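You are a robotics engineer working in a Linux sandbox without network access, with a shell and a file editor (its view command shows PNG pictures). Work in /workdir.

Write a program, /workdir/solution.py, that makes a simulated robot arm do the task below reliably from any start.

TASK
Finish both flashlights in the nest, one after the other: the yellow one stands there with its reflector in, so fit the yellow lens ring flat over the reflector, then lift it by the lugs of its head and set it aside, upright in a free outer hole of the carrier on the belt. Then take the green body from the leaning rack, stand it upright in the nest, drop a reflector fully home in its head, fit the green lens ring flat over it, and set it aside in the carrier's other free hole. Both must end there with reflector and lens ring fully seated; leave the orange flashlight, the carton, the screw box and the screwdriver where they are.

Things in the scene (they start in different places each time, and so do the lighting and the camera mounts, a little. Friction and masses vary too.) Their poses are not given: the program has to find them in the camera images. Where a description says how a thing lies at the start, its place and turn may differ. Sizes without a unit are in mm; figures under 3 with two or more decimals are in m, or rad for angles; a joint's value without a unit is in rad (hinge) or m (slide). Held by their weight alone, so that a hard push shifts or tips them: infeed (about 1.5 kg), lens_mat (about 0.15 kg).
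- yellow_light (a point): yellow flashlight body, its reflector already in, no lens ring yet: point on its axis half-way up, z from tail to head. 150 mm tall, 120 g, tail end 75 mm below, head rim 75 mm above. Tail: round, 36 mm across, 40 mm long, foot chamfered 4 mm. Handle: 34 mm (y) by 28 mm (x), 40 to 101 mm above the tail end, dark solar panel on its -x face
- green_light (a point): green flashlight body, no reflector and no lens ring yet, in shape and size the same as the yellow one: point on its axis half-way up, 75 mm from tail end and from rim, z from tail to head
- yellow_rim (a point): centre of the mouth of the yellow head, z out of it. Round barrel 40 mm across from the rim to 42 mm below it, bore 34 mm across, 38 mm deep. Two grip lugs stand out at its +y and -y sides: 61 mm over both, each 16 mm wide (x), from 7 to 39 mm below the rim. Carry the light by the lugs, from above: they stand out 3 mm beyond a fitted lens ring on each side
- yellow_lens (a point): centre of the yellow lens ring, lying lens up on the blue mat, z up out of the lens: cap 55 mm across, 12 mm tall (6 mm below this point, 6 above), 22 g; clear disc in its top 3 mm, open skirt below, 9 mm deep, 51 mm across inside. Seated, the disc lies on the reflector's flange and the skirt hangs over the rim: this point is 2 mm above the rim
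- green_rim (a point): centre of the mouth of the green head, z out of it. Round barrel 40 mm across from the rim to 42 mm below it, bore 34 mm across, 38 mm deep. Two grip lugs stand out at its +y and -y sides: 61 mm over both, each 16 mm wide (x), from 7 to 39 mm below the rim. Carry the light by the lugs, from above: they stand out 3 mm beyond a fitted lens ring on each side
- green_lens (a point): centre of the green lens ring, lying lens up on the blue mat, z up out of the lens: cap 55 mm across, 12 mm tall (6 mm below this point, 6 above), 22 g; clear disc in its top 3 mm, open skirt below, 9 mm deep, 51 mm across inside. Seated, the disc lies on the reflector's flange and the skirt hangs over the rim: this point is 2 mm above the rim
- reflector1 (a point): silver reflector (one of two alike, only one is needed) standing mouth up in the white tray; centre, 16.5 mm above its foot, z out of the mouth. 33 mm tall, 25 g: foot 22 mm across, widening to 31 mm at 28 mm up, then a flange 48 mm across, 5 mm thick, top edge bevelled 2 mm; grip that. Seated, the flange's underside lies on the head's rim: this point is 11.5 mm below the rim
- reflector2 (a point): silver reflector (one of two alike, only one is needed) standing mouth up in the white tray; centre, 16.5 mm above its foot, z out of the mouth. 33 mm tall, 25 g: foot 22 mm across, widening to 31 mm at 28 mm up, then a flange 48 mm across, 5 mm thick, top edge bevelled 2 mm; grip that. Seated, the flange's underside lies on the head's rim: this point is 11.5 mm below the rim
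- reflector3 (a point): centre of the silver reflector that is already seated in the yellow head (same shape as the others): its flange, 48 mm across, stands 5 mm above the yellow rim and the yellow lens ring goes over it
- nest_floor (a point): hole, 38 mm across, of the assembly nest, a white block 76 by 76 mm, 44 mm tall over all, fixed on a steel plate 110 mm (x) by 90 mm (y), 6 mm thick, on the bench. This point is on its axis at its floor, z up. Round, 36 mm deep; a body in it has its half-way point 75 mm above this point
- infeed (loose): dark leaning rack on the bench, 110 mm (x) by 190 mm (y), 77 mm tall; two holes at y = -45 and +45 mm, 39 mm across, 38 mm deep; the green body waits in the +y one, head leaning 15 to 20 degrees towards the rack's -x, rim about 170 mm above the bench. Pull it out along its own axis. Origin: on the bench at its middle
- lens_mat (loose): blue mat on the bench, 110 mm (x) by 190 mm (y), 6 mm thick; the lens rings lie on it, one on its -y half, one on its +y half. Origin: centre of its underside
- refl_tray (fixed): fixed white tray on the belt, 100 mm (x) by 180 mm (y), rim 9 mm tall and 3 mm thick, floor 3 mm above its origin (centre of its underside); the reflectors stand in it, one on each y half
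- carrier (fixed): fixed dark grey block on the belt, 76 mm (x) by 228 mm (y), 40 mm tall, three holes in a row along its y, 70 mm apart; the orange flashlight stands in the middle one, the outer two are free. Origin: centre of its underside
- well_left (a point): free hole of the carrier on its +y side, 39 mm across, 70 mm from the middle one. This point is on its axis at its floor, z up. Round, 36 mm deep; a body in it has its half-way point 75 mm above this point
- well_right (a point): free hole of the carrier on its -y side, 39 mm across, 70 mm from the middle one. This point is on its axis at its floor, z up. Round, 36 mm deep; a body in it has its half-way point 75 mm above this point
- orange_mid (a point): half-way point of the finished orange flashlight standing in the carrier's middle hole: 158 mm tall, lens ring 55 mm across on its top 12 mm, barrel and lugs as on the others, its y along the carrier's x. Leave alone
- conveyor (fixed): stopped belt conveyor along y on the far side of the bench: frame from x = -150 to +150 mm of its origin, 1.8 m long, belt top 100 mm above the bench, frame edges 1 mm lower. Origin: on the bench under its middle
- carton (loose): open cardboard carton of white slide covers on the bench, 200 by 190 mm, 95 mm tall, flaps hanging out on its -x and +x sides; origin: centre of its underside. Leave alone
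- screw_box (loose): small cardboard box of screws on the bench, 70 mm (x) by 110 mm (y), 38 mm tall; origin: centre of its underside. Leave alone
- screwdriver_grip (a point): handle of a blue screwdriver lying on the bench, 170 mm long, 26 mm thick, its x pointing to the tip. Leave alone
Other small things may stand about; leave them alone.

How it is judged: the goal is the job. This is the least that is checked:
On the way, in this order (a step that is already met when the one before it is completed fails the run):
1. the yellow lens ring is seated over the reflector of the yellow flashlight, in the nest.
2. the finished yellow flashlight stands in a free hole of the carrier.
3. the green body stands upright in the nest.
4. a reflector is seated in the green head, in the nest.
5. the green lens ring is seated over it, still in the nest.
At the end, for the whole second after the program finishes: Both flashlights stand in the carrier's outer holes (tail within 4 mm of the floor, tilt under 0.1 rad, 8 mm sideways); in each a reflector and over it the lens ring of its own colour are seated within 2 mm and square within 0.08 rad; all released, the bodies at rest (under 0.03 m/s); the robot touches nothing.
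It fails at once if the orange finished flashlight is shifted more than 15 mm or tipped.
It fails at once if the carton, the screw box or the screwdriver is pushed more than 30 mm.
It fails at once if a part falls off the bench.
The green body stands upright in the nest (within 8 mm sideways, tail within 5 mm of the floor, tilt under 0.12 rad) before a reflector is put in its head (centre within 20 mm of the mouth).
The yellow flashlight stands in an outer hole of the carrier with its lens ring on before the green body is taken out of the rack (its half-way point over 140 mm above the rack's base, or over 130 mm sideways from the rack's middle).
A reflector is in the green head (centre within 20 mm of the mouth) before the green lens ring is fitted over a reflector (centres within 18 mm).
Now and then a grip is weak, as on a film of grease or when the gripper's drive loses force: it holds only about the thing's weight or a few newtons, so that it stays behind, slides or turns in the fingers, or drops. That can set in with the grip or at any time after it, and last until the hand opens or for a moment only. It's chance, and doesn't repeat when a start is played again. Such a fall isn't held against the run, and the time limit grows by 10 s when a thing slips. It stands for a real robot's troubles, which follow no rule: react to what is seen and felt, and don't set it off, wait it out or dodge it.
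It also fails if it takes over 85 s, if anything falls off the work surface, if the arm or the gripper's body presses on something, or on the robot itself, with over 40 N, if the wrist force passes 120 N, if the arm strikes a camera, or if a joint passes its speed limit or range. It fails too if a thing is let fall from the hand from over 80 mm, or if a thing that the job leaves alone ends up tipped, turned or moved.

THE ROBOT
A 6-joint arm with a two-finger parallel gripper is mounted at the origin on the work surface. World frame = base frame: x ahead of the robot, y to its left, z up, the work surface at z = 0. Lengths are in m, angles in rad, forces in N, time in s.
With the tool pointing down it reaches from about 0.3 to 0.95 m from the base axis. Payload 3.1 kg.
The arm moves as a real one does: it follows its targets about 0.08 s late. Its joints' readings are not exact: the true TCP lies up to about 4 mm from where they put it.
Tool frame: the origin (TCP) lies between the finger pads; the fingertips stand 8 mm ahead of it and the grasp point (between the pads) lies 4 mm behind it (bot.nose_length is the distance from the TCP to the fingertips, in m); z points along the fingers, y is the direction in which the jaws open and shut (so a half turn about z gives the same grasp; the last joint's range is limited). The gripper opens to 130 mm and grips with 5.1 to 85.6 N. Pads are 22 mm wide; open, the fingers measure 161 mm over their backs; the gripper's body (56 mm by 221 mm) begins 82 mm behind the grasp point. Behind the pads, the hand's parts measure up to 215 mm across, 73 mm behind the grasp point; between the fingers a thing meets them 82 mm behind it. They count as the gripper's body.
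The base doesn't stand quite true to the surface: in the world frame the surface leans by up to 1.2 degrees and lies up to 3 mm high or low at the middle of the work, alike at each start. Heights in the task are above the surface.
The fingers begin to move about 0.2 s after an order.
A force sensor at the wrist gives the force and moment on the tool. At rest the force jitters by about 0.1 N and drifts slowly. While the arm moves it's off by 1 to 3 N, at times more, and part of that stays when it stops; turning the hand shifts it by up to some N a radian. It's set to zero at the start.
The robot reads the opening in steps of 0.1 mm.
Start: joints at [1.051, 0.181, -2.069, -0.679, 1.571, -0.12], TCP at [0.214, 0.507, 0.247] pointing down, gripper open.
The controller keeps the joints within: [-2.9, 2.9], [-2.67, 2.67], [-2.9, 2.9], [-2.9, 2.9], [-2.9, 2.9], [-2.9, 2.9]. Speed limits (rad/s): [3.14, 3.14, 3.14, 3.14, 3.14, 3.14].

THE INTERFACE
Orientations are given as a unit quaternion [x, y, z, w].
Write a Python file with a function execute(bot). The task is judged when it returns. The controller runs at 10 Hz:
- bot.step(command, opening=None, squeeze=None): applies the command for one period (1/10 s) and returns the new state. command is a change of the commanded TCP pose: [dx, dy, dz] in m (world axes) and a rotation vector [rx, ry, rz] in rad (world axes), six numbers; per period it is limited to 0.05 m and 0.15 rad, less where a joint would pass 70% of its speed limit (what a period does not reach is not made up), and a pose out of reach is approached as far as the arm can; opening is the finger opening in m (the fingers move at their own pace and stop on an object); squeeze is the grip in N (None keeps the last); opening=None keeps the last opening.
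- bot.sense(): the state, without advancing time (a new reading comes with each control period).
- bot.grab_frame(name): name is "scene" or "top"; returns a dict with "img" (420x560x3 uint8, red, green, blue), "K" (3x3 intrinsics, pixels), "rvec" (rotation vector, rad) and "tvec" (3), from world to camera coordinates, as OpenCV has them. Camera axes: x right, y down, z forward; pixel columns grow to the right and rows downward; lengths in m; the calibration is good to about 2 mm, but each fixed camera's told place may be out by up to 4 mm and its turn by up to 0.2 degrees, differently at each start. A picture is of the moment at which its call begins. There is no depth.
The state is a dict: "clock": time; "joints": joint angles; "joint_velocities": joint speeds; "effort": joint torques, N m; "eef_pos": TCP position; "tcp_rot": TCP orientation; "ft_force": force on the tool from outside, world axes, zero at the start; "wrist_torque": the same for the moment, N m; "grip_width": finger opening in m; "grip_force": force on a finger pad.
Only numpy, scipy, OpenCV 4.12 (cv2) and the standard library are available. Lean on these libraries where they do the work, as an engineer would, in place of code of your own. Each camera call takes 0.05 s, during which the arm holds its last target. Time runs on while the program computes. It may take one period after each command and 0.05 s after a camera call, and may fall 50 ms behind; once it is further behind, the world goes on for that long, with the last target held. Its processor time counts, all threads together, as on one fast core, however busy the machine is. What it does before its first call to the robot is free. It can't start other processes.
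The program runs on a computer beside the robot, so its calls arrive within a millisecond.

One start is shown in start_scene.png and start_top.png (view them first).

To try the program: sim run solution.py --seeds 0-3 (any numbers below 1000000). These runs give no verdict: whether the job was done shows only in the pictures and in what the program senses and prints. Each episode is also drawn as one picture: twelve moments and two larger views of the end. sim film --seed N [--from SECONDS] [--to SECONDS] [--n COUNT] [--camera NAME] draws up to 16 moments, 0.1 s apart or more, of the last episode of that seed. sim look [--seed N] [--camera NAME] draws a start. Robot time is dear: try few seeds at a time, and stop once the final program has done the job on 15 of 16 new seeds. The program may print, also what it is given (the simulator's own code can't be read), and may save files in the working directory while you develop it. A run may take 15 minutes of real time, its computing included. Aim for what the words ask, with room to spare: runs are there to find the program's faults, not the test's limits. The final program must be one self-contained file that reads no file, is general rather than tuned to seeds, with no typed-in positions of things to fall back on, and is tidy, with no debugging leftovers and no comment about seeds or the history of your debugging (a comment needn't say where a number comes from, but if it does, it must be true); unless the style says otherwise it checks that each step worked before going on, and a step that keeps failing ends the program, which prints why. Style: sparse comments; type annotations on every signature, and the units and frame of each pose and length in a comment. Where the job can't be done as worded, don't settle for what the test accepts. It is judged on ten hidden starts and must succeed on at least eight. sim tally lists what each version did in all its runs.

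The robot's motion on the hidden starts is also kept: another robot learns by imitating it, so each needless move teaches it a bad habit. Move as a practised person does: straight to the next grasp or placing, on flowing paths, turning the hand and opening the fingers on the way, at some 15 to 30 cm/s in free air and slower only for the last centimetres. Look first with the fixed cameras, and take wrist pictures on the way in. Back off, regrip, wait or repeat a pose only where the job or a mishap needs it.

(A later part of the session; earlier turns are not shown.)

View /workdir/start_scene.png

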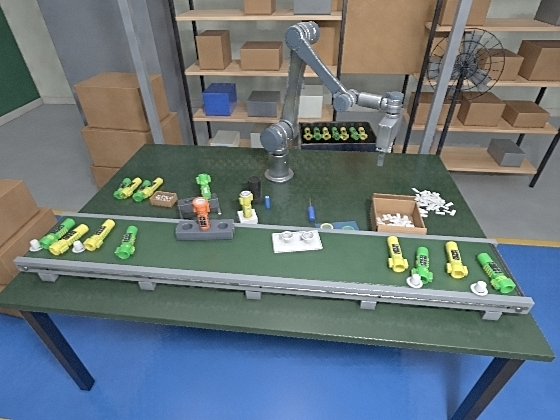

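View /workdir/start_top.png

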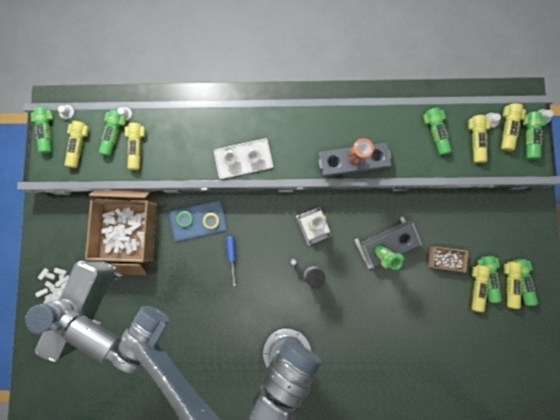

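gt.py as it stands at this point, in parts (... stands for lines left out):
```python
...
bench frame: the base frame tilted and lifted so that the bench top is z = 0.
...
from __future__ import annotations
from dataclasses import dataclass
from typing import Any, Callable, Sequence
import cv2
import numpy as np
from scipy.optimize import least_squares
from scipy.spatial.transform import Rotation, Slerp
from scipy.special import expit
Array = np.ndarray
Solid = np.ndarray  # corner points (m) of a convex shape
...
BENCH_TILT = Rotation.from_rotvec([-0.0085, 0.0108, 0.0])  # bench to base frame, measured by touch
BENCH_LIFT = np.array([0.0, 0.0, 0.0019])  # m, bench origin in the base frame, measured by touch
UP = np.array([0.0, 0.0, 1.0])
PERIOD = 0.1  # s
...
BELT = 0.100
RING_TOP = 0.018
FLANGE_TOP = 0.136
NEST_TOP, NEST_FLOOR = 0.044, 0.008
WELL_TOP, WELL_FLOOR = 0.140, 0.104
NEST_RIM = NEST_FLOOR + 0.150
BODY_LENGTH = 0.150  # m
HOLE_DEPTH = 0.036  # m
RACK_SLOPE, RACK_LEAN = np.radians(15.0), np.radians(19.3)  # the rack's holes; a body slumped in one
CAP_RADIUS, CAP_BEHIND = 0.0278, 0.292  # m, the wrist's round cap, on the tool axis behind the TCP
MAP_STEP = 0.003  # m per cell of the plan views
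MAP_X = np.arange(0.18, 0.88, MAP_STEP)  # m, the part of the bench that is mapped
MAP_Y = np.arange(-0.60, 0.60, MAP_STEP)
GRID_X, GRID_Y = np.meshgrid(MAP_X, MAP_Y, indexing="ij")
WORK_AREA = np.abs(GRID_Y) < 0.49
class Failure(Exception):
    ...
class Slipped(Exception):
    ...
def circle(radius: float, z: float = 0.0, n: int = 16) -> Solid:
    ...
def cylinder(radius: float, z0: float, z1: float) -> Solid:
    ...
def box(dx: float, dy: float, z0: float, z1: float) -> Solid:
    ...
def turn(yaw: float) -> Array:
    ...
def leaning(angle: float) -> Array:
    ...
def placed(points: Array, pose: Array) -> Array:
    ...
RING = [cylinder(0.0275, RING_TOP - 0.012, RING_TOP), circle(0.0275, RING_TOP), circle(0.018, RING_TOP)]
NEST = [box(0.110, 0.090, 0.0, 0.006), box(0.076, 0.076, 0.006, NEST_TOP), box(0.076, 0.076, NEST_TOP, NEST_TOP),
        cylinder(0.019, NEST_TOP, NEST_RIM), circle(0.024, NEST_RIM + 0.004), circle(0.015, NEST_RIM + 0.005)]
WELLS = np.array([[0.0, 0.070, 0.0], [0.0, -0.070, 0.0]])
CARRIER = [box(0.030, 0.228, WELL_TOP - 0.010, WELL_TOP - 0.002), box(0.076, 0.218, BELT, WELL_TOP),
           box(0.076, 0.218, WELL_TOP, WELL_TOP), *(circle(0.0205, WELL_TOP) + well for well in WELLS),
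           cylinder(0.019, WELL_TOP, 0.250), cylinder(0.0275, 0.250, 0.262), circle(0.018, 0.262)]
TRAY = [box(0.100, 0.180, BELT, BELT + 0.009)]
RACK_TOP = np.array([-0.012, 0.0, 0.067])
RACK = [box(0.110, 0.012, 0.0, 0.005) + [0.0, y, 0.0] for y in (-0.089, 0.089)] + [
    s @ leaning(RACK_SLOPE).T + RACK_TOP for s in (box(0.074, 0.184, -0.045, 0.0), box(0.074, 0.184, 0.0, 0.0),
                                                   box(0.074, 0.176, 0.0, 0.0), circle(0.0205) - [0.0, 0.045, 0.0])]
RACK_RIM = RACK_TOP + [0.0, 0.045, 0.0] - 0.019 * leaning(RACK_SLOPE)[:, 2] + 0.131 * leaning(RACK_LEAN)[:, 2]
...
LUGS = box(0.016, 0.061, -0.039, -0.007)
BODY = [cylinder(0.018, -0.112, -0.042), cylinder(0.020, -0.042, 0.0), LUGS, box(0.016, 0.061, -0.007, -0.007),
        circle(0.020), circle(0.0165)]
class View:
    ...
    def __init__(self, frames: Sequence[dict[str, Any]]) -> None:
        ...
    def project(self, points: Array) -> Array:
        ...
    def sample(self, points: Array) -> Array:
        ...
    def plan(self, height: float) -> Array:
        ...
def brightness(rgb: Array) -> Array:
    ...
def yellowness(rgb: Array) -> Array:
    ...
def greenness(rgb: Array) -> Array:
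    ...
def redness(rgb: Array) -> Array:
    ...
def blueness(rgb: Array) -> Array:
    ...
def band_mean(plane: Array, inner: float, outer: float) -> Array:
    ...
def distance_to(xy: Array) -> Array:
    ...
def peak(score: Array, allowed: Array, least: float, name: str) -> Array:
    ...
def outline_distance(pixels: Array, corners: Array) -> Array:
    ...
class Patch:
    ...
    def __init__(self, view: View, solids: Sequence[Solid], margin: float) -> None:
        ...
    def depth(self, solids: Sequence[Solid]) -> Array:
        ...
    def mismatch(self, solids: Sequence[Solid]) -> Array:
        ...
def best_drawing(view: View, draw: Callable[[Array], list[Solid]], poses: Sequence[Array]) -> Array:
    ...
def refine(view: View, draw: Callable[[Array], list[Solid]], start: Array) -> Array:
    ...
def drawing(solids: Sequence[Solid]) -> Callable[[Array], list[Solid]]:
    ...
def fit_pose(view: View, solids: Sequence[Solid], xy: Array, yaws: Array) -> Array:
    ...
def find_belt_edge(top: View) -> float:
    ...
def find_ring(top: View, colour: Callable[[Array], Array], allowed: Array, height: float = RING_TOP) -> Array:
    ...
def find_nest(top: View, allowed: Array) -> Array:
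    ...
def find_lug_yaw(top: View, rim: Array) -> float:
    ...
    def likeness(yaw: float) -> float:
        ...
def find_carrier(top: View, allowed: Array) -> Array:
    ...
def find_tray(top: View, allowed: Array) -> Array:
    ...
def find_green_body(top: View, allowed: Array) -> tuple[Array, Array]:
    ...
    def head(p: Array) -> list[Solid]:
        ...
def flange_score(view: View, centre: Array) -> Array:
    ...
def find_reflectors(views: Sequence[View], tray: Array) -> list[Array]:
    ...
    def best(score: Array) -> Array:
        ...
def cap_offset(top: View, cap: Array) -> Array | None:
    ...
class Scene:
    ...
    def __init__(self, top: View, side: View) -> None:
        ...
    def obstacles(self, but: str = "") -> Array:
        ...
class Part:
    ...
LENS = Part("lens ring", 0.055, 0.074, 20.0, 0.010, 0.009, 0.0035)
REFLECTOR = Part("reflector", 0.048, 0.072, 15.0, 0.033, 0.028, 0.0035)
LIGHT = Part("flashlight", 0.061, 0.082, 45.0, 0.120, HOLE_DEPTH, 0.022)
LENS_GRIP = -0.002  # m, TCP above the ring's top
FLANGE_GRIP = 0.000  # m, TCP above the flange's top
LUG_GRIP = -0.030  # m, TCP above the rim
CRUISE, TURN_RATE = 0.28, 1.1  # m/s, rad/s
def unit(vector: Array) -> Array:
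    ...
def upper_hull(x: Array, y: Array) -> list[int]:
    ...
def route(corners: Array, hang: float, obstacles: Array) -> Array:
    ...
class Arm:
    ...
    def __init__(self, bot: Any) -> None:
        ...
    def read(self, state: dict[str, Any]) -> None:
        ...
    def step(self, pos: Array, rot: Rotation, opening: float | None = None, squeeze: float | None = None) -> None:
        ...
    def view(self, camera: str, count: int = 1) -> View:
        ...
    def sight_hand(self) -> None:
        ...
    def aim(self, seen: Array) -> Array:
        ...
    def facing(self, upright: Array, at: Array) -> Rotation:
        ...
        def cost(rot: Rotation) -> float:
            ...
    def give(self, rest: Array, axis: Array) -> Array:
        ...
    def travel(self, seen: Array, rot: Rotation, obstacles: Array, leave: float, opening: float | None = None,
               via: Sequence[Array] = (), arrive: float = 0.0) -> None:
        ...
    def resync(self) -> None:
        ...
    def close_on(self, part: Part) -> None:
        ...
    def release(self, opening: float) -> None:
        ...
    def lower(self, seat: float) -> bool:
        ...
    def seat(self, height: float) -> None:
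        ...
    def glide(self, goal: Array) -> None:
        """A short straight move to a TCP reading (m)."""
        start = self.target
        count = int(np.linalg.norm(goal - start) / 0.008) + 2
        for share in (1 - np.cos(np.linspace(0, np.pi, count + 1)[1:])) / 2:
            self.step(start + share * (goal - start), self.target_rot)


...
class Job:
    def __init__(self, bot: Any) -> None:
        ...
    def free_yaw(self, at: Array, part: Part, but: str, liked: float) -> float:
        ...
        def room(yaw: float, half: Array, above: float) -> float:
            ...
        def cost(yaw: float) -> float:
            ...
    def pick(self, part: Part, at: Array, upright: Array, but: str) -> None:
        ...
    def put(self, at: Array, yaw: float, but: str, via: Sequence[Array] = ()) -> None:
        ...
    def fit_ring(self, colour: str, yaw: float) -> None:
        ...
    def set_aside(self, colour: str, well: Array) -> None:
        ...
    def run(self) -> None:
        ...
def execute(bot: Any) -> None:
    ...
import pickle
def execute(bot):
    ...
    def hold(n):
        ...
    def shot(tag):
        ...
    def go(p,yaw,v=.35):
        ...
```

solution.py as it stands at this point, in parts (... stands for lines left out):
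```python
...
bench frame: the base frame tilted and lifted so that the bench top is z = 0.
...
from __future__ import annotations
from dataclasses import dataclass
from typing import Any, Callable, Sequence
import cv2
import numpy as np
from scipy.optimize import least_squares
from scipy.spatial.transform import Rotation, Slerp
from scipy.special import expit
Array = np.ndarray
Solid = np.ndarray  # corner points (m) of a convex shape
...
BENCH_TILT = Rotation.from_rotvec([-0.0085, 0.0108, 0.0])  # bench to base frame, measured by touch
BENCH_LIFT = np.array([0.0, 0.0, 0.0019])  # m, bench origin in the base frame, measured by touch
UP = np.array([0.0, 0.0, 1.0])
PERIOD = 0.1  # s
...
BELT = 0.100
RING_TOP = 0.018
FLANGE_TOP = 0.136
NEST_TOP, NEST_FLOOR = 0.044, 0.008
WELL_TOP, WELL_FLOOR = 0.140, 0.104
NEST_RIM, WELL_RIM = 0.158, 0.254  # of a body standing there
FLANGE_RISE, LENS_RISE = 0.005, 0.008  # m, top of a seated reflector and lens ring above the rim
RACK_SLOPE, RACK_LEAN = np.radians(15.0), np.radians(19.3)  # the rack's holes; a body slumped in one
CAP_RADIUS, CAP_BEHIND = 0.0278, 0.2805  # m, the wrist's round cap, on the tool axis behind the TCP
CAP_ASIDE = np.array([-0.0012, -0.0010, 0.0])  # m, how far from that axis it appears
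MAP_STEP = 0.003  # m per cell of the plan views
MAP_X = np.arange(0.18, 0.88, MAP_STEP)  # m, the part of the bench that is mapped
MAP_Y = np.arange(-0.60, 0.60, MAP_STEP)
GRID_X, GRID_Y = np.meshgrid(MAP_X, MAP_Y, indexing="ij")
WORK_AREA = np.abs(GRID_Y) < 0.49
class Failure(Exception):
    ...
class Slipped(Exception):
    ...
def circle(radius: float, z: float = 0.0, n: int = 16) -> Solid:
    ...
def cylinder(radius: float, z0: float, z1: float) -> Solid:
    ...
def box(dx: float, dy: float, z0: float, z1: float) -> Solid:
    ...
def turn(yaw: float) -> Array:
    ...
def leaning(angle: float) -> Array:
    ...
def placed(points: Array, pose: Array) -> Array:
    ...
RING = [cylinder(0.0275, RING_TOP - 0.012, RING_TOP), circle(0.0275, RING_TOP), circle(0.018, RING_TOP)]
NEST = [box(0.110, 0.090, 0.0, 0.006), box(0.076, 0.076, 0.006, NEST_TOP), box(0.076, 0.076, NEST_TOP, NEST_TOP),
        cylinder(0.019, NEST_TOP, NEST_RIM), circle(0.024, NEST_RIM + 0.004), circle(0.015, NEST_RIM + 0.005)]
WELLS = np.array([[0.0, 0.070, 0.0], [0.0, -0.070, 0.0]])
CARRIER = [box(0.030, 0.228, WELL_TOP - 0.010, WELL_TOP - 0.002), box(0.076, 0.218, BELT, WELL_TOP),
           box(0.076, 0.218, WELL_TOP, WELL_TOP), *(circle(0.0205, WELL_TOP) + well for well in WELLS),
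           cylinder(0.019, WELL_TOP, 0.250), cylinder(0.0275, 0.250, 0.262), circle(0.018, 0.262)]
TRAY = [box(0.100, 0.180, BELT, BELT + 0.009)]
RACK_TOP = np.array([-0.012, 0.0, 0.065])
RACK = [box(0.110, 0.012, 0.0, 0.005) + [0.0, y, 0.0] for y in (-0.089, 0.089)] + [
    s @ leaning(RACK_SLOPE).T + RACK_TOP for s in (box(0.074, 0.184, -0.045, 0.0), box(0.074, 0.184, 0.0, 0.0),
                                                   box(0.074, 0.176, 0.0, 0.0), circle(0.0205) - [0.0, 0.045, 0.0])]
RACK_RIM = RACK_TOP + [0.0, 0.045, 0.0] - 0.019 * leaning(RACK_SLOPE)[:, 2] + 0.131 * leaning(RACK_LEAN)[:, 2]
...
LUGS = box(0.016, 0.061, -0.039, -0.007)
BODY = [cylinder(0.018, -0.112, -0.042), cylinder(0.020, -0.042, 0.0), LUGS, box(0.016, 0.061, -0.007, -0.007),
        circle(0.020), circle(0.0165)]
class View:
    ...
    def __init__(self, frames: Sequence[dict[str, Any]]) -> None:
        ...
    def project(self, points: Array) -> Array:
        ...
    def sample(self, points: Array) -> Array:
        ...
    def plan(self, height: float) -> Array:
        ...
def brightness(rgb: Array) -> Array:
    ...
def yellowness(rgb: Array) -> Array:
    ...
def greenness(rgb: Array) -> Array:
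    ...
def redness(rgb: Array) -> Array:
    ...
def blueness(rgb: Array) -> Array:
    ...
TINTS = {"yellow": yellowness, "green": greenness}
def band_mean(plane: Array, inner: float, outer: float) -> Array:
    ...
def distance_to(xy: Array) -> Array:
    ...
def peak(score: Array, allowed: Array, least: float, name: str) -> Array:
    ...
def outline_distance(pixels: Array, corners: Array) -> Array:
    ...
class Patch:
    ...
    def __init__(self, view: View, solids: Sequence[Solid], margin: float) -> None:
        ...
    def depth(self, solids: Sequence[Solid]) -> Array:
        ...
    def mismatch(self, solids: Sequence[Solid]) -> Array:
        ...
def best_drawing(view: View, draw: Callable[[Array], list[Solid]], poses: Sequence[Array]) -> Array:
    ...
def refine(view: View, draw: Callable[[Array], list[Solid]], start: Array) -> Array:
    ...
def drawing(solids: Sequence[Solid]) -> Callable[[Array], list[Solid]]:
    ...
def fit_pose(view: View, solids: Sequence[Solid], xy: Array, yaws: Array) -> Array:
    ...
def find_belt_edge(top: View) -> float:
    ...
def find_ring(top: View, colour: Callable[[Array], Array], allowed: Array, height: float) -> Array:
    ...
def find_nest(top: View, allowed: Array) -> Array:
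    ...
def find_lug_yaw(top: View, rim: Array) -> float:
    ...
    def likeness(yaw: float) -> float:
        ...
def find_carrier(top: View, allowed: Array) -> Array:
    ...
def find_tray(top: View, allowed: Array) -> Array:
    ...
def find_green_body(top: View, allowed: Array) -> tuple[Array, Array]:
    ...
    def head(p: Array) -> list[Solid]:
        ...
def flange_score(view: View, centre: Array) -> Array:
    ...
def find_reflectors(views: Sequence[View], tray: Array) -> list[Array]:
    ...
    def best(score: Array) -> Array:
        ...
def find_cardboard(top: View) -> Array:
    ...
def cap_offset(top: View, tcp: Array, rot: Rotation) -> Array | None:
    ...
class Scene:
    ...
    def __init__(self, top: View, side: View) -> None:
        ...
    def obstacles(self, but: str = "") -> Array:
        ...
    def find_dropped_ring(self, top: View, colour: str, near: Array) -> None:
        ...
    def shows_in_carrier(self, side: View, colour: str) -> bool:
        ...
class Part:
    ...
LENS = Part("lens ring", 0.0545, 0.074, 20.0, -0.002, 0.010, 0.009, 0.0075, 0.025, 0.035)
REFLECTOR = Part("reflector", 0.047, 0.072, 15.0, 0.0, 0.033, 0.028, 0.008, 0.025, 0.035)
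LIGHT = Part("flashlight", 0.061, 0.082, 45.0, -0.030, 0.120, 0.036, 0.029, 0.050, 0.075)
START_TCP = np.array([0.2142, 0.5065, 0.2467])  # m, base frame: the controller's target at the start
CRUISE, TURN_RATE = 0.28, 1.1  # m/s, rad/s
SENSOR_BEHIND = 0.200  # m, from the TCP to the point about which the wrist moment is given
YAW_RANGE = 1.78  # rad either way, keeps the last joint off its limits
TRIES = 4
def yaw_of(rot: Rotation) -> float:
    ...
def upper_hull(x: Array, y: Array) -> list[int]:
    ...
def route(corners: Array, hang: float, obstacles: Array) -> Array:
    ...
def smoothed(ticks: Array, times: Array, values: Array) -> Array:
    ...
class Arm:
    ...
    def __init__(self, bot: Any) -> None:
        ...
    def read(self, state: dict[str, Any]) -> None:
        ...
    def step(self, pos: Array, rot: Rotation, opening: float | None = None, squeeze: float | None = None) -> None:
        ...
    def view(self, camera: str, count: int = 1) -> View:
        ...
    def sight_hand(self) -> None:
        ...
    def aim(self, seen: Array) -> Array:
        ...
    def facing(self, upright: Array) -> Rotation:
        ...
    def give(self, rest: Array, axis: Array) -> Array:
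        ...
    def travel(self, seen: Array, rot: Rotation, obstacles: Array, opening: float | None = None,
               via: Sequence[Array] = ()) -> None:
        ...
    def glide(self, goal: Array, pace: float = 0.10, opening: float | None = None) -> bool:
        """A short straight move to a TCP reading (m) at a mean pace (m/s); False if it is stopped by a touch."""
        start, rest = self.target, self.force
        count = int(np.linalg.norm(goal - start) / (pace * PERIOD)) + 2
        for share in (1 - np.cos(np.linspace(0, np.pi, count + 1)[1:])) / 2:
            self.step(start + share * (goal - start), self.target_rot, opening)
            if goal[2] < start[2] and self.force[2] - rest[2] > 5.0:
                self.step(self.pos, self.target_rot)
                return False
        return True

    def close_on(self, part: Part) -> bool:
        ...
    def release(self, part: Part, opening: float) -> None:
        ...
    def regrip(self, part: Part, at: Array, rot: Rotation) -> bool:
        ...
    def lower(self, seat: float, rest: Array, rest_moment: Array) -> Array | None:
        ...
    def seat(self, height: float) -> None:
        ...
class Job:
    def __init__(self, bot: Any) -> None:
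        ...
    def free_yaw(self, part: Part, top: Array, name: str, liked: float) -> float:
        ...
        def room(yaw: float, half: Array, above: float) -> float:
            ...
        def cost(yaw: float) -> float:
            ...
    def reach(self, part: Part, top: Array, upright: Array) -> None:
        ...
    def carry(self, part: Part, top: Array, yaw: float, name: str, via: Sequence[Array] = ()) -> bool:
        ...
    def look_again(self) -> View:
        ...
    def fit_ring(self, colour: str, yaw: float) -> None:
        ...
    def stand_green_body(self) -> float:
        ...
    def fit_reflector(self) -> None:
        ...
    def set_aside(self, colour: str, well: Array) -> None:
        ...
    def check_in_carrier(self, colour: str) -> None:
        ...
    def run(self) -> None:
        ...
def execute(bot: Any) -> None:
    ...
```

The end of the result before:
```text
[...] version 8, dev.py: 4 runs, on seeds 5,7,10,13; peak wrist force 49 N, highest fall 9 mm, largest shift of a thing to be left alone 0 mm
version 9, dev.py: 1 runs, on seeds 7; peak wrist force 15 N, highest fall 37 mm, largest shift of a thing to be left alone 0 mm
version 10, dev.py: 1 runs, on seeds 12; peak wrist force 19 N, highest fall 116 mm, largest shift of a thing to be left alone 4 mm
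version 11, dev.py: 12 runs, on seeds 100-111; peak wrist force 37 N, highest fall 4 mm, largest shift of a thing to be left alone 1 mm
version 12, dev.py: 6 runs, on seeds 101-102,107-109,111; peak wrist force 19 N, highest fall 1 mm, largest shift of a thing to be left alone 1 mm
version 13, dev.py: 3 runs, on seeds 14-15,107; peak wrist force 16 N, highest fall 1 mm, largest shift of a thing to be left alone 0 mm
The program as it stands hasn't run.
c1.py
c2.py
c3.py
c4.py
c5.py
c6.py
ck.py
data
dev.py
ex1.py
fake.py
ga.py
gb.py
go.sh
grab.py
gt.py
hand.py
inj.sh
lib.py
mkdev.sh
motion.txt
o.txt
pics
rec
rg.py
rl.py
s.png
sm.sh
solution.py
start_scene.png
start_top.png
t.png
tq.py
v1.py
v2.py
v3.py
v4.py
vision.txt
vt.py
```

```bash
cd /workdir && sed -n 324,545p solution.py; grep -n "NEST_FLOOR\|WELL_FLOOR\|glide(" solution.py; cat mkdev.sh
```

```text

def find_reflectors(views: Sequence[View], tray: Array) -> list[Array]:
    """Centres (x, y in m) of the two reflectors, first the one on which the views agree better."""
    def best(score: Array) -> Array:
        return (np.array(np.unravel_index(np.argmax(score), score.shape)) - 30) * 0.001

    found = []
    for side in (-0.045, 0.045):
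        centre = placed(np.array([0.0, side, FLANGE_TOP]), tray)
        scores = [flange_score(view, centre) for view in views]
        found.append((np.linalg.norm(best(scores[0]) - best(scores[1])), centre[:2] + best(sum(scores))))
    return [xy for _, xy in sorted(found, key=lambda item: item[0])]


def find_cardboard(top: View) -> Array:
    """Heights (m) of the carton and the screw box on the map grid."""
    brown = band_mean(redness(top.plan(0.095)) > 15, 0.0, 0.009) > 0.4
    _, labels, stats, _ = cv2.connectedComponentsWithStats(brown.astype(np.uint8))
    return brown * np.where(stats[:, cv2.CC_STAT_HEIGHT] * MAP_STEP > 0.15, 0.097, 0.040)[labels]


def cap_offset(top: View, tcp: Array, rot: Rotation) -> Array | None:
    """Where the top camera sees the wrist cap, less where a TCP reading (m) puts it: x, y in m."""
    cap = tcp - CAP_BEHIND * rot.apply(UP) + CAP_ASIDE
    rays, radii = rot.apply(circle(1.0, n=48)), np.arange(-0.016, 0.0161, 0.0005)
    colour = np.median(top.sample((cap + 0.010 * rays)[None])[0], axis=0)
    if blueness(colour) < 8:
        return None
    shift = np.zeros(3)
    for reach in (0.012, 0.005, 0.003):
        profile = top.sample(cap + shift + rays[:, None] * (CAP_RADIUS + radii)[:, None])
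        unlike = np.linalg.norm(profile - colour, axis=2)
        rise = np.gradient(np.minimum(unlike, 30.0) if reach > 0.01 else unlike, axis=1) * (np.abs(radii) < reach)
        weight = np.maximum(rise - 0.6 * rise.max(axis=1, keepdims=True), 0) + 1e-9
        edge = weight @ radii / weight.sum(axis=1)
        fit = least_squares(lambda p: rays[:, :2] @ p[:2] + p[2] - edge * 1000, np.zeros(3), loss="cauchy", f_scale=0.7)
        shift[:2] += fit.x[:2] / 1000
    return shift[:2] if np.median(np.abs(fit.fun)) < 1.0 and np.linalg.norm(shift) < 0.016 else None


class Scene:
    """Where things are, as the top camera sees them."""

    def __init__(self, top: View, side: View) -> None:
        self.belt_edge = find_belt_edge(top)  # m
        bench = WORK_AREA & (GRID_X < self.belt_edge - 0.02)
        belt = WORK_AREA & (np.abs(GRID_X - self.belt_edge - 0.15) < 0.11)
        low = top.plan(RING_TOP)
        on_mat = (GRID_X < self.belt_edge) & (band_mean(blueness(low) > 15, 0.032, 0.040) > 0.3)
        rings = {colour: np.r_[find_ring(top, tint, on_mat, RING_TOP), RING_TOP] for colour, tint in TINTS.items()}
        self.nest = find_nest(top, bench & (GRID_X < self.belt_edge - 0.04))[:2]  # x, y in m
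        self.lug_yaw = find_lug_yaw(top, np.r_[self.nest, NEST_RIM])
        self.rim, self.lean = find_green_body(top, bench & (distance_to(rings["green"]) > 0.08))  # m, matrix
        self.carrier, self.tray = find_carrier(top, belt), find_tray(top, belt)  # x, y in m, yaw
        middle = np.r_[self.carrier[:2], WELL_TOP]
        from_side = np.r_[refine(side, drawing(CARRIER), self.carrier)[:2], WELL_TOP]
        self.side_shift = side.project(from_side) - side.project(middle)  # px, makes the two cameras agree
        side.k[:2, 2] += self.side_shift
        self.reflectors = find_reflectors([top, side], self.tray)  # x, y in m

        rack = self.rim + 0.03 * self.lean[:, 0] - 0.045 * self.lean[:, 1]
        self.ground = np.max([  # m, height of what stays put, on the map grid
            find_cardboard(top), BELT * (GRID_X > self.belt_edge), WELL_TOP * (GRID_X > self.belt_edge + 0.02),
            0.080 * (distance_to(rack) < 0.10), NEST_TOP * (distance_to(self.nest) < 0.055),
            0.028 * (blueness(low) > 75)], axis=0)
        self.tops = {  # m, centre of the top of each loose part
            "orange": np.r_[self.carrier[:2], WELL_RIM + LENS_RISE], "nest": np.r_[self.nest, NEST_RIM + LENS_RISE],
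            "rack": self.rim + 0.008 * UP, **rings}

    def obstacles(self, but: str = "") -> Array:
        """Points (m) on top of everything known, but one loose part."""
        ground = np.dstack([GRID_X, GRID_Y, self.ground])[::2, ::2].reshape(-1, 3)
        parts = [top + circle(r) for name, top in self.tops.items() if name != but for r in (0.0, 0.015, 0.029)]
        return np.concatenate([ground[ground[:, 2] > 0], *parts])

    def find_dropped_ring(self, top: View, colour: str, near: Array) -> None:
        """Look for a lens ring that fell at a place (m) and note where it lies."""
        allowed = (distance_to(near) < 0.25) & (self.ground < 0.03)
        for name, part in self.tops.items():
            allowed &= (distance_to(part) > 0.05) | (name == colour)
        xy = find_ring(top, TINTS[colour], allowed, RING_TOP)
        on_mat = np.mean(blueness(top.sample((np.r_[xy, 0.006] + circle(0.036))[None])) > 15) > 0.5
        height = RING_TOP if on_mat else RING_TOP - 0.006
        self.tops[colour] = np.r_[find_ring(top, TINTS[colour], distance_to(xy) < 0.01, height), height]

    def shows_in_carrier(self, side: View, colour: str) -> bool:
        """Whether the side camera shows the flashlight of a colour standing where it was put."""
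        side.k[:2, 2] += self.side_shift
        handle = np.array([[[0.014, 0.0, z] for z in np.linspace(-0.11, -0.07, 4)]])  # m from the centre of its top
        return bool(TINTS[colour](side.sample(self.tops[f"{colour} light"] + handle)).mean() > 12)


# ---------------------------------------------------------------- motion


@dataclass(frozen=True)
class Part:
    """How a part is handled; lengths in m."""

    name: str
    width: float  # between the pads
    opening: float  # to pass over it
    squeeze: float  # N
    grip: float  # TCP above its top, or above a body's rim
    hang: float  # its lowest point below the TCP
    lead: float  # height above its seat at which it may first touch
    play: float  # how far it may have slid in the fingers, and so stop early, and still be seated
    lift: float  # straight pull that frees it
    clear: float  # straight retreat that frees the fingers


LENS = Part("lens ring", 0.0545, 0.074, 20.0, -0.002, 0.010, 0.009, 0.0075, 0.025, 0.035)
REFLECTOR = Part("reflector", 0.047, 0.072, 15.0, 0.0, 0.033, 0.028, 0.008, 0.025, 0.035)
LIGHT = Part("flashlight", 0.061, 0.082, 45.0, -0.030, 0.120, 0.036, 0.029, 0.050, 0.075)

START_TCP = np.array([0.2142, 0.5065, 0.2467])  # m, base frame: the controller's target at the start
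CRUISE, TURN_RATE = 0.28, 1.1  # m/s, rad/s
SENSOR_BEHIND = 0.200  # m, from the TCP to the point about which the wrist moment is given
YAW_RANGE = 1.78  # rad either way, keeps the last joint off its limits
TRIES = 4


def yaw_of(rot: Rotation) -> float:
    x, y, _ = rot.apply([1.0, 0.0, 0.0])
    return float(np.arctan2(y, x))


def upper_hull(x: Array, y: Array) -> list[int]:
    """Indices of the points that a string pulled over them would touch."""
    hull: list[int] = []
    for i in range(len(x)):
        while len(hull) > 1 and ((y[hull[-1]] - y[hull[-2]]) * (x[i] - x[hull[-2]])
                                 <= (y[i] - y[hull[-2]]) * (x[hull[-1]] - x[hull[-2]]) + 1e-9):
            hull.pop()
        hull.append(i)
    return hull


def route(corners: Array, hang: float, obstacles: Array) -> Array:
    """TCP waypoints (m) over some corners (m), arched so that the hand and a load hanging by hang (m) go clear."""
    along = np.r_[0.0, np.cumsum(np.linalg.norm(np.diff(corners[:, :2], axis=0), axis=1) + 1e-6)]
    s = np.union1d(np.linspace(0.0, along[-1], 25), along)
    path = np.column_stack([np.interp(s, along, corners[:, i]) for i in range(3)])
    gap = np.hypot(path[:, :1] - obstacles[:, 0], path[:, 1:2] - obstacles[:, 1])
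    below = np.select([gap < 0.034, gap < 0.070, gap < 0.140], [hang, min(hang, 0.033), -0.069], -np.inf)
    unmapped = np.minimum(0.15 + hang, np.minimum(corners[0, 2] + s, corners[-1, 2] + s[-1] - s))
    need = np.maximum((obstacles[:, 2] + below).max(axis=1) + 0.028, unmapped)
    need[[0, -1]] = np.maximum(need[[0, -1]], corners[[0, -1], 2])
    hull = upper_hull(s, need)
    path[:, 2] = np.interp(s, s[hull], need[hull])
    return path


def smoothed(ticks: Array, times: Array, values: Array) -> Array:
    """A piecewise linear course at some ticks (s), with its corners rounded over half a second."""
    window = np.hanning(15)[1:-1]
    return np.interp(ticks[:, None] + np.linspace(-0.25, 0.25, 13), times, values) @ window / window.sum()


class Arm:
    """The robot, commanded in the bench frame."""

    def __init__(self, bot: Any) -> None:
        self.bot = bot
        state = bot.sense()
        joints = state["joints"]
        self.read(state)
        self.target = BENCH_TILT.inv().apply(START_TCP - BENCH_LIFT)  # m, commanded TCP
        self.target_rot = BENCH_TILT.inv() * Rotation.from_euler("xz", [np.pi, joints[0] - joints[5]])
        self.held: Part | None = None
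        self.leave = 0.0  # m, straight way out along the tool axis that the next move begins with
        self.sightings: list[tuple[Array, Array]] = []  # TCP place and the top camera's offset there, x, y in m

    def read(self, state: dict[str, Any]) -> None:
        self.pos = BENCH_TILT.inv().apply(state["eef_pos"] - BENCH_LIFT)  # m, TCP
        self.rot = BENCH_TILT.inv() * Rotation.from_quat(state["tcp_rot"])
        self.force, self.moment = BENCH_TILT.inv().apply([state["ft_force"], state["wrist_torque"]])
        self.width, self.grip = state["grip_width"], state["grip_force"]

    def step(self, pos: Array, rot: Rotation, opening: float | None = None, squeeze: float | None = None) -> None:
        """Command a TCP pose (m) and finger opening (m) for one period."""
        change = BENCH_TILT.apply([pos - self.target, (rot * self.target_rot.inv()).as_rotvec()])
        self.target, self.target_rot = pos, rot
        self.read(self.bot.step(change.ravel(), opening, squeeze))
        if np.linalg.norm(self.force) > 80.0:
            raise Failure("the hand has run into something")
        if self.held and self.width < self.held.width - 0.003:
            raise Slipped

    def view(self, camera: str, count: int = 1) -> View:
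        return View([self.bot.grab_frame(camera) for _ in range(count)])

    def sight_hand(self) -> None:
        """Measure by how much the top camera and the joints disagree here, if the cap faces up."""
        if self.rot.apply(UP)[2] > -0.99:
            return
        offset = cap_offset(self.view("top"), self.pos, self.rot)
        if offset is not None:
            self.sightings.append((self.pos[:2], offset))

    def aim(self, seen: Array) -> Array:
        """The TCP reading (m) that puts the hand where the top camera shows a point (m)."""
        if not self.sightings:
            return seen
        places, offsets = map(np.array, zip(*self.sightings))
        weights = (np.sum((places - seen[:2]) ** 2, axis=1) + 0.15 ** 2) ** -2
        return seen - np.r_[np.average(offsets, axis=0, weights=weights), 0.0]

    def facing(self, upright: Array) -> Rotation:
        """Of the two tool rotations that grip a part with this rotation matrix, the nearer one within range."""
        options = [Rotation.from_matrix(upright * flip) for flip in ([1, -1, -1], [-1, 1, -1])]
        return min((rot for rot in options if abs(yaw_of(rot)) <= YAW_RANGE),
                   key=lambda rot: abs(yaw_of(rot) - yaw_of(self.target_rot)))

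    def give(self, rest: Array, axis: Array) -> Array:
        """A step (m) across an axis that yields to the force beyond rest."""
        push = self.force - rest
        push -= axis * (push @ axis)
        size = np.linalg.norm(push) + 1e-9
        return push / size * np.clip((size - 1.0) * 0.00015, 0.0, 0.0015)

    def travel(self, seen: Array, rot: Rotation, obstacles: Array, opening: float | None = None,
30:NEST_TOP, NEST_FLOOR = 0.044, 0.008
31:WELL_TOP, WELL_FLOOR = 0.140, 0.104
587:    def glide(self, goal: Array, pace: float = 0.10, opening: float | None = None) -> bool:
626:            self.glide(at, 0.04)
629:        return self.glide(at) and self.close_on(part)
669:            self.glide(np.r_[self.target[:2], above])
670:            self.glide(np.r_[centre + tried, above])
721:                    arm.glide(arm.target + part.lead * UP)
789:        arm.glide(arm.aim(np.r_[scene.nest, NEST_RIM + LIGHT.grip]))
810:        self.arm.glide(self.arm.target + 0.09 * UP, 0.15)
cat solution.py > dev.py
cat >> dev.py <<'F'

import pickle, time, traceback
_execute = execute
class Rec:
    def __init__(s,b): s.b=b; s.log=[]; s.frames=[]; s.ev=[]; s.last=b.sense(); s.nose_length=b.nose_length
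    def sense(s): return s.b.sense()
    def step(s,c,o=None,q=None):
        r=s.b.step(c,o,q); s.last=r; s.log.append(dict(r,cmd=np.array(c),o=o,tgt=ARM[0].target.copy())); return r
    def grab_frame(s,n):
        st=s.b.sense(); f=s.b.grab_frame(n); s.frames.append((n,st,f)); return f
ARM=[]
def wrap(cls,name,show):
    f=getattr(cls,name)
    def g(self,*a,**k):
        if name=='__init__': ARM[:]=[self]; return f(self,*a,**k)
        arm=ARM[0]; b=arm.bot; i=len(b.log); t=b.last['clock']; p0=arm.target.copy(); f0=arm.force.copy(); r='EXC'
        try:
            r=f(self,*a,**k); return r
        finally:
            F=np.array([l['ft_force'] for l in b.log[i:]]+[b.last['ft_force']])-f0
            b.ev.append((name,i,len(b.log)))
            if show: print(f"{t:5.1f} {name:9s} {b.last['clock']-t:.1f}s w={arm.width*1000:.1f} g={arm.grip:.0f} F={np.abs(F).max(0).round().tolist()}",show(arm,a,p0),'' if r is None else r)
    setattr(cls,name,g)
mm=lambda v:(np.array(v)*1000).round(1).tolist()
wrap(Arm,'__init__',None)
wrap(Arm,'travel',lambda arm,a,p0:f"to {mm(arm.pos)} off {mm(arm.sightings[-1][1]) if arm.sightings else 0} n{len(arm.sightings)} err {mm(arm.pos-arm.target)}")
wrap(Arm,'regrip',lambda arm,a,p0:'')
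wrap(Arm,'close_on',lambda arm,a,p0:f"moved {mm(arm.target-p0)}")
wrap(Arm,'lower',lambda arm,a,p0:f"left {mm(arm.pos[2]-a[0])} moved {mm(arm.pos-p0)[:2]}")
def execute(bot):
    b=Rec(bot)
    try: _execute(b)
    except Exception: traceback.print_exc(file=__import__('sys').stdout)
    g=[(round(l['clock'],1),round(l['grip_force'])) for l in b.log if 2<l['grip_force']<12]
    print('weak',g[:1],g[-1:],len(g))
    print('end',b.last['clock'])
    k=int(abs(b.frames[0][2]['tvec'][0])*1e7)
    for n in('top','scene'): b.grab_frame(n)
    pickle.dump((b.log,b.frames,b.ev),open(f'rec/k{k}.pkl','wb')); print('key',k)
F
```

```bash
cd /workdir && python3 - <<'F'
s=open('solution.py').read()
for a,b in [
("NEST_TOP, NEST_FLOOR = 0.044, 0.008\nWELL_TOP, WELL_FLOOR = 0.140, 0.104\n","NEST_TOP, WELL_TOP = 0.044, 0.140\n"),
("def glide(self, goal: Array, pace: float = 0.10, opening: float | None = None) -> bool:","def glide(self, goal: Array, pace: float = 0.10) -> bool:"),
("self.step(start + share * (goal - start), self.target_rot, opening)","self.step(start + share * (goal - start), self.target_rot)"),
]:
    assert s.count(a)==1,a
    s=s.replace(a,b)
open('solution.py','w').write(s)
F
python3 -m py_compile solution.py && sim run solution.py --seeds 200-207
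```

```text
seed 200: ran (45.73 s, 0.58 s of it while the program computed)
  peaks (forces smoothed over 0.04 s; joint_speed as a share of its limit): {'wrist_N': 11.81, 'joint_speed': 0.45}
  printed:
    the reflector slipped
    both flashlights are finished and stand in the carrier
seed 201: ran (44.76 s, 0.51 s of it while the program computed)
  peaks (forces smoothed over 0.04 s; joint_speed as a share of its limit): {'wrist_N': 16.65, 'joint_speed': 0.45}
  printed:
    both flashlights are finished and stand in the carrier
seed 202: ran (41.83 s, 0.58 s of it while the program computed)
  peaks (forces smoothed over 0.04 s; joint_speed as a share of its limit): {'wrist_N': 10.03, 'joint_speed': 0.45}
  printed:
    both flashlights are finished and stand in the carrier
seed 203: ran (43.13 s, 0.57 s of it while the program computed)
  peaks (forces smoothed over 0.04 s; joint_speed as a share of its limit): {'wrist_N': 12.3, 'joint_speed': 0.47}
  printed:
    both flashlights are finished and stand in the carrier
seed 204: ran (42.9 s, 0.25 s of it while the program computed)
  peaks (forces smoothed over 0.04 s; joint_speed as a share of its limit): {'wrist_N': 22.33, 'joint_speed': 0.43}
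  printed:
    both flashlights are finished and stand in the carrier
seed 205: ran (45.14 s, 0.59 s of it while the program computed)
  peaks (forces smoothed over 0.04 s; joint_speed as a share of its limit): {'wrist_N': 14.98, 'joint_speed': 0.54}
  printed:
    both flashlights are finished and stand in the carrier
seed 206: ran (44.51 s, 0.46 s of it while the program computed)
  peaks (forces smoothed over 0.04 s; joint_speed as a share of its limit): {'wrist_N': 15.26, 'joint_speed': 0.53}
  printed:
    the flashlight slipped
    both flashlights are finished and stand in the carrier
seed 207: ran (44.0 s, 0.55 s of it while the program computed)
  peaks (forces smoothed over 0.04 s; joint_speed as a share of its limit): {'wrist_N': 17.85, 'joint_speed': 0.5}
  printed:
    both flashlights are finished and stand in the carrier
seed 200 drawn, picture: /workdir/pics/film_86_200.png
seed 201 drawn, picture: /workdir/pics/film_86_201.png
seed 202 drawn, picture: /workdir/pics/film_86_202.png
seed 203 drawn, picture: /workdir/pics/film_86_203.png
seed 204 drawn, picture: /workdir/pics/film_86_204.png
seed 205 drawn, picture: /workdir/pics/film_86_205.png
seed 206 drawn, picture: /workdir/pics/film_86_206.png
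seed 207 drawn, picture: /workdir/pics/film_86_207.png
8 run
```

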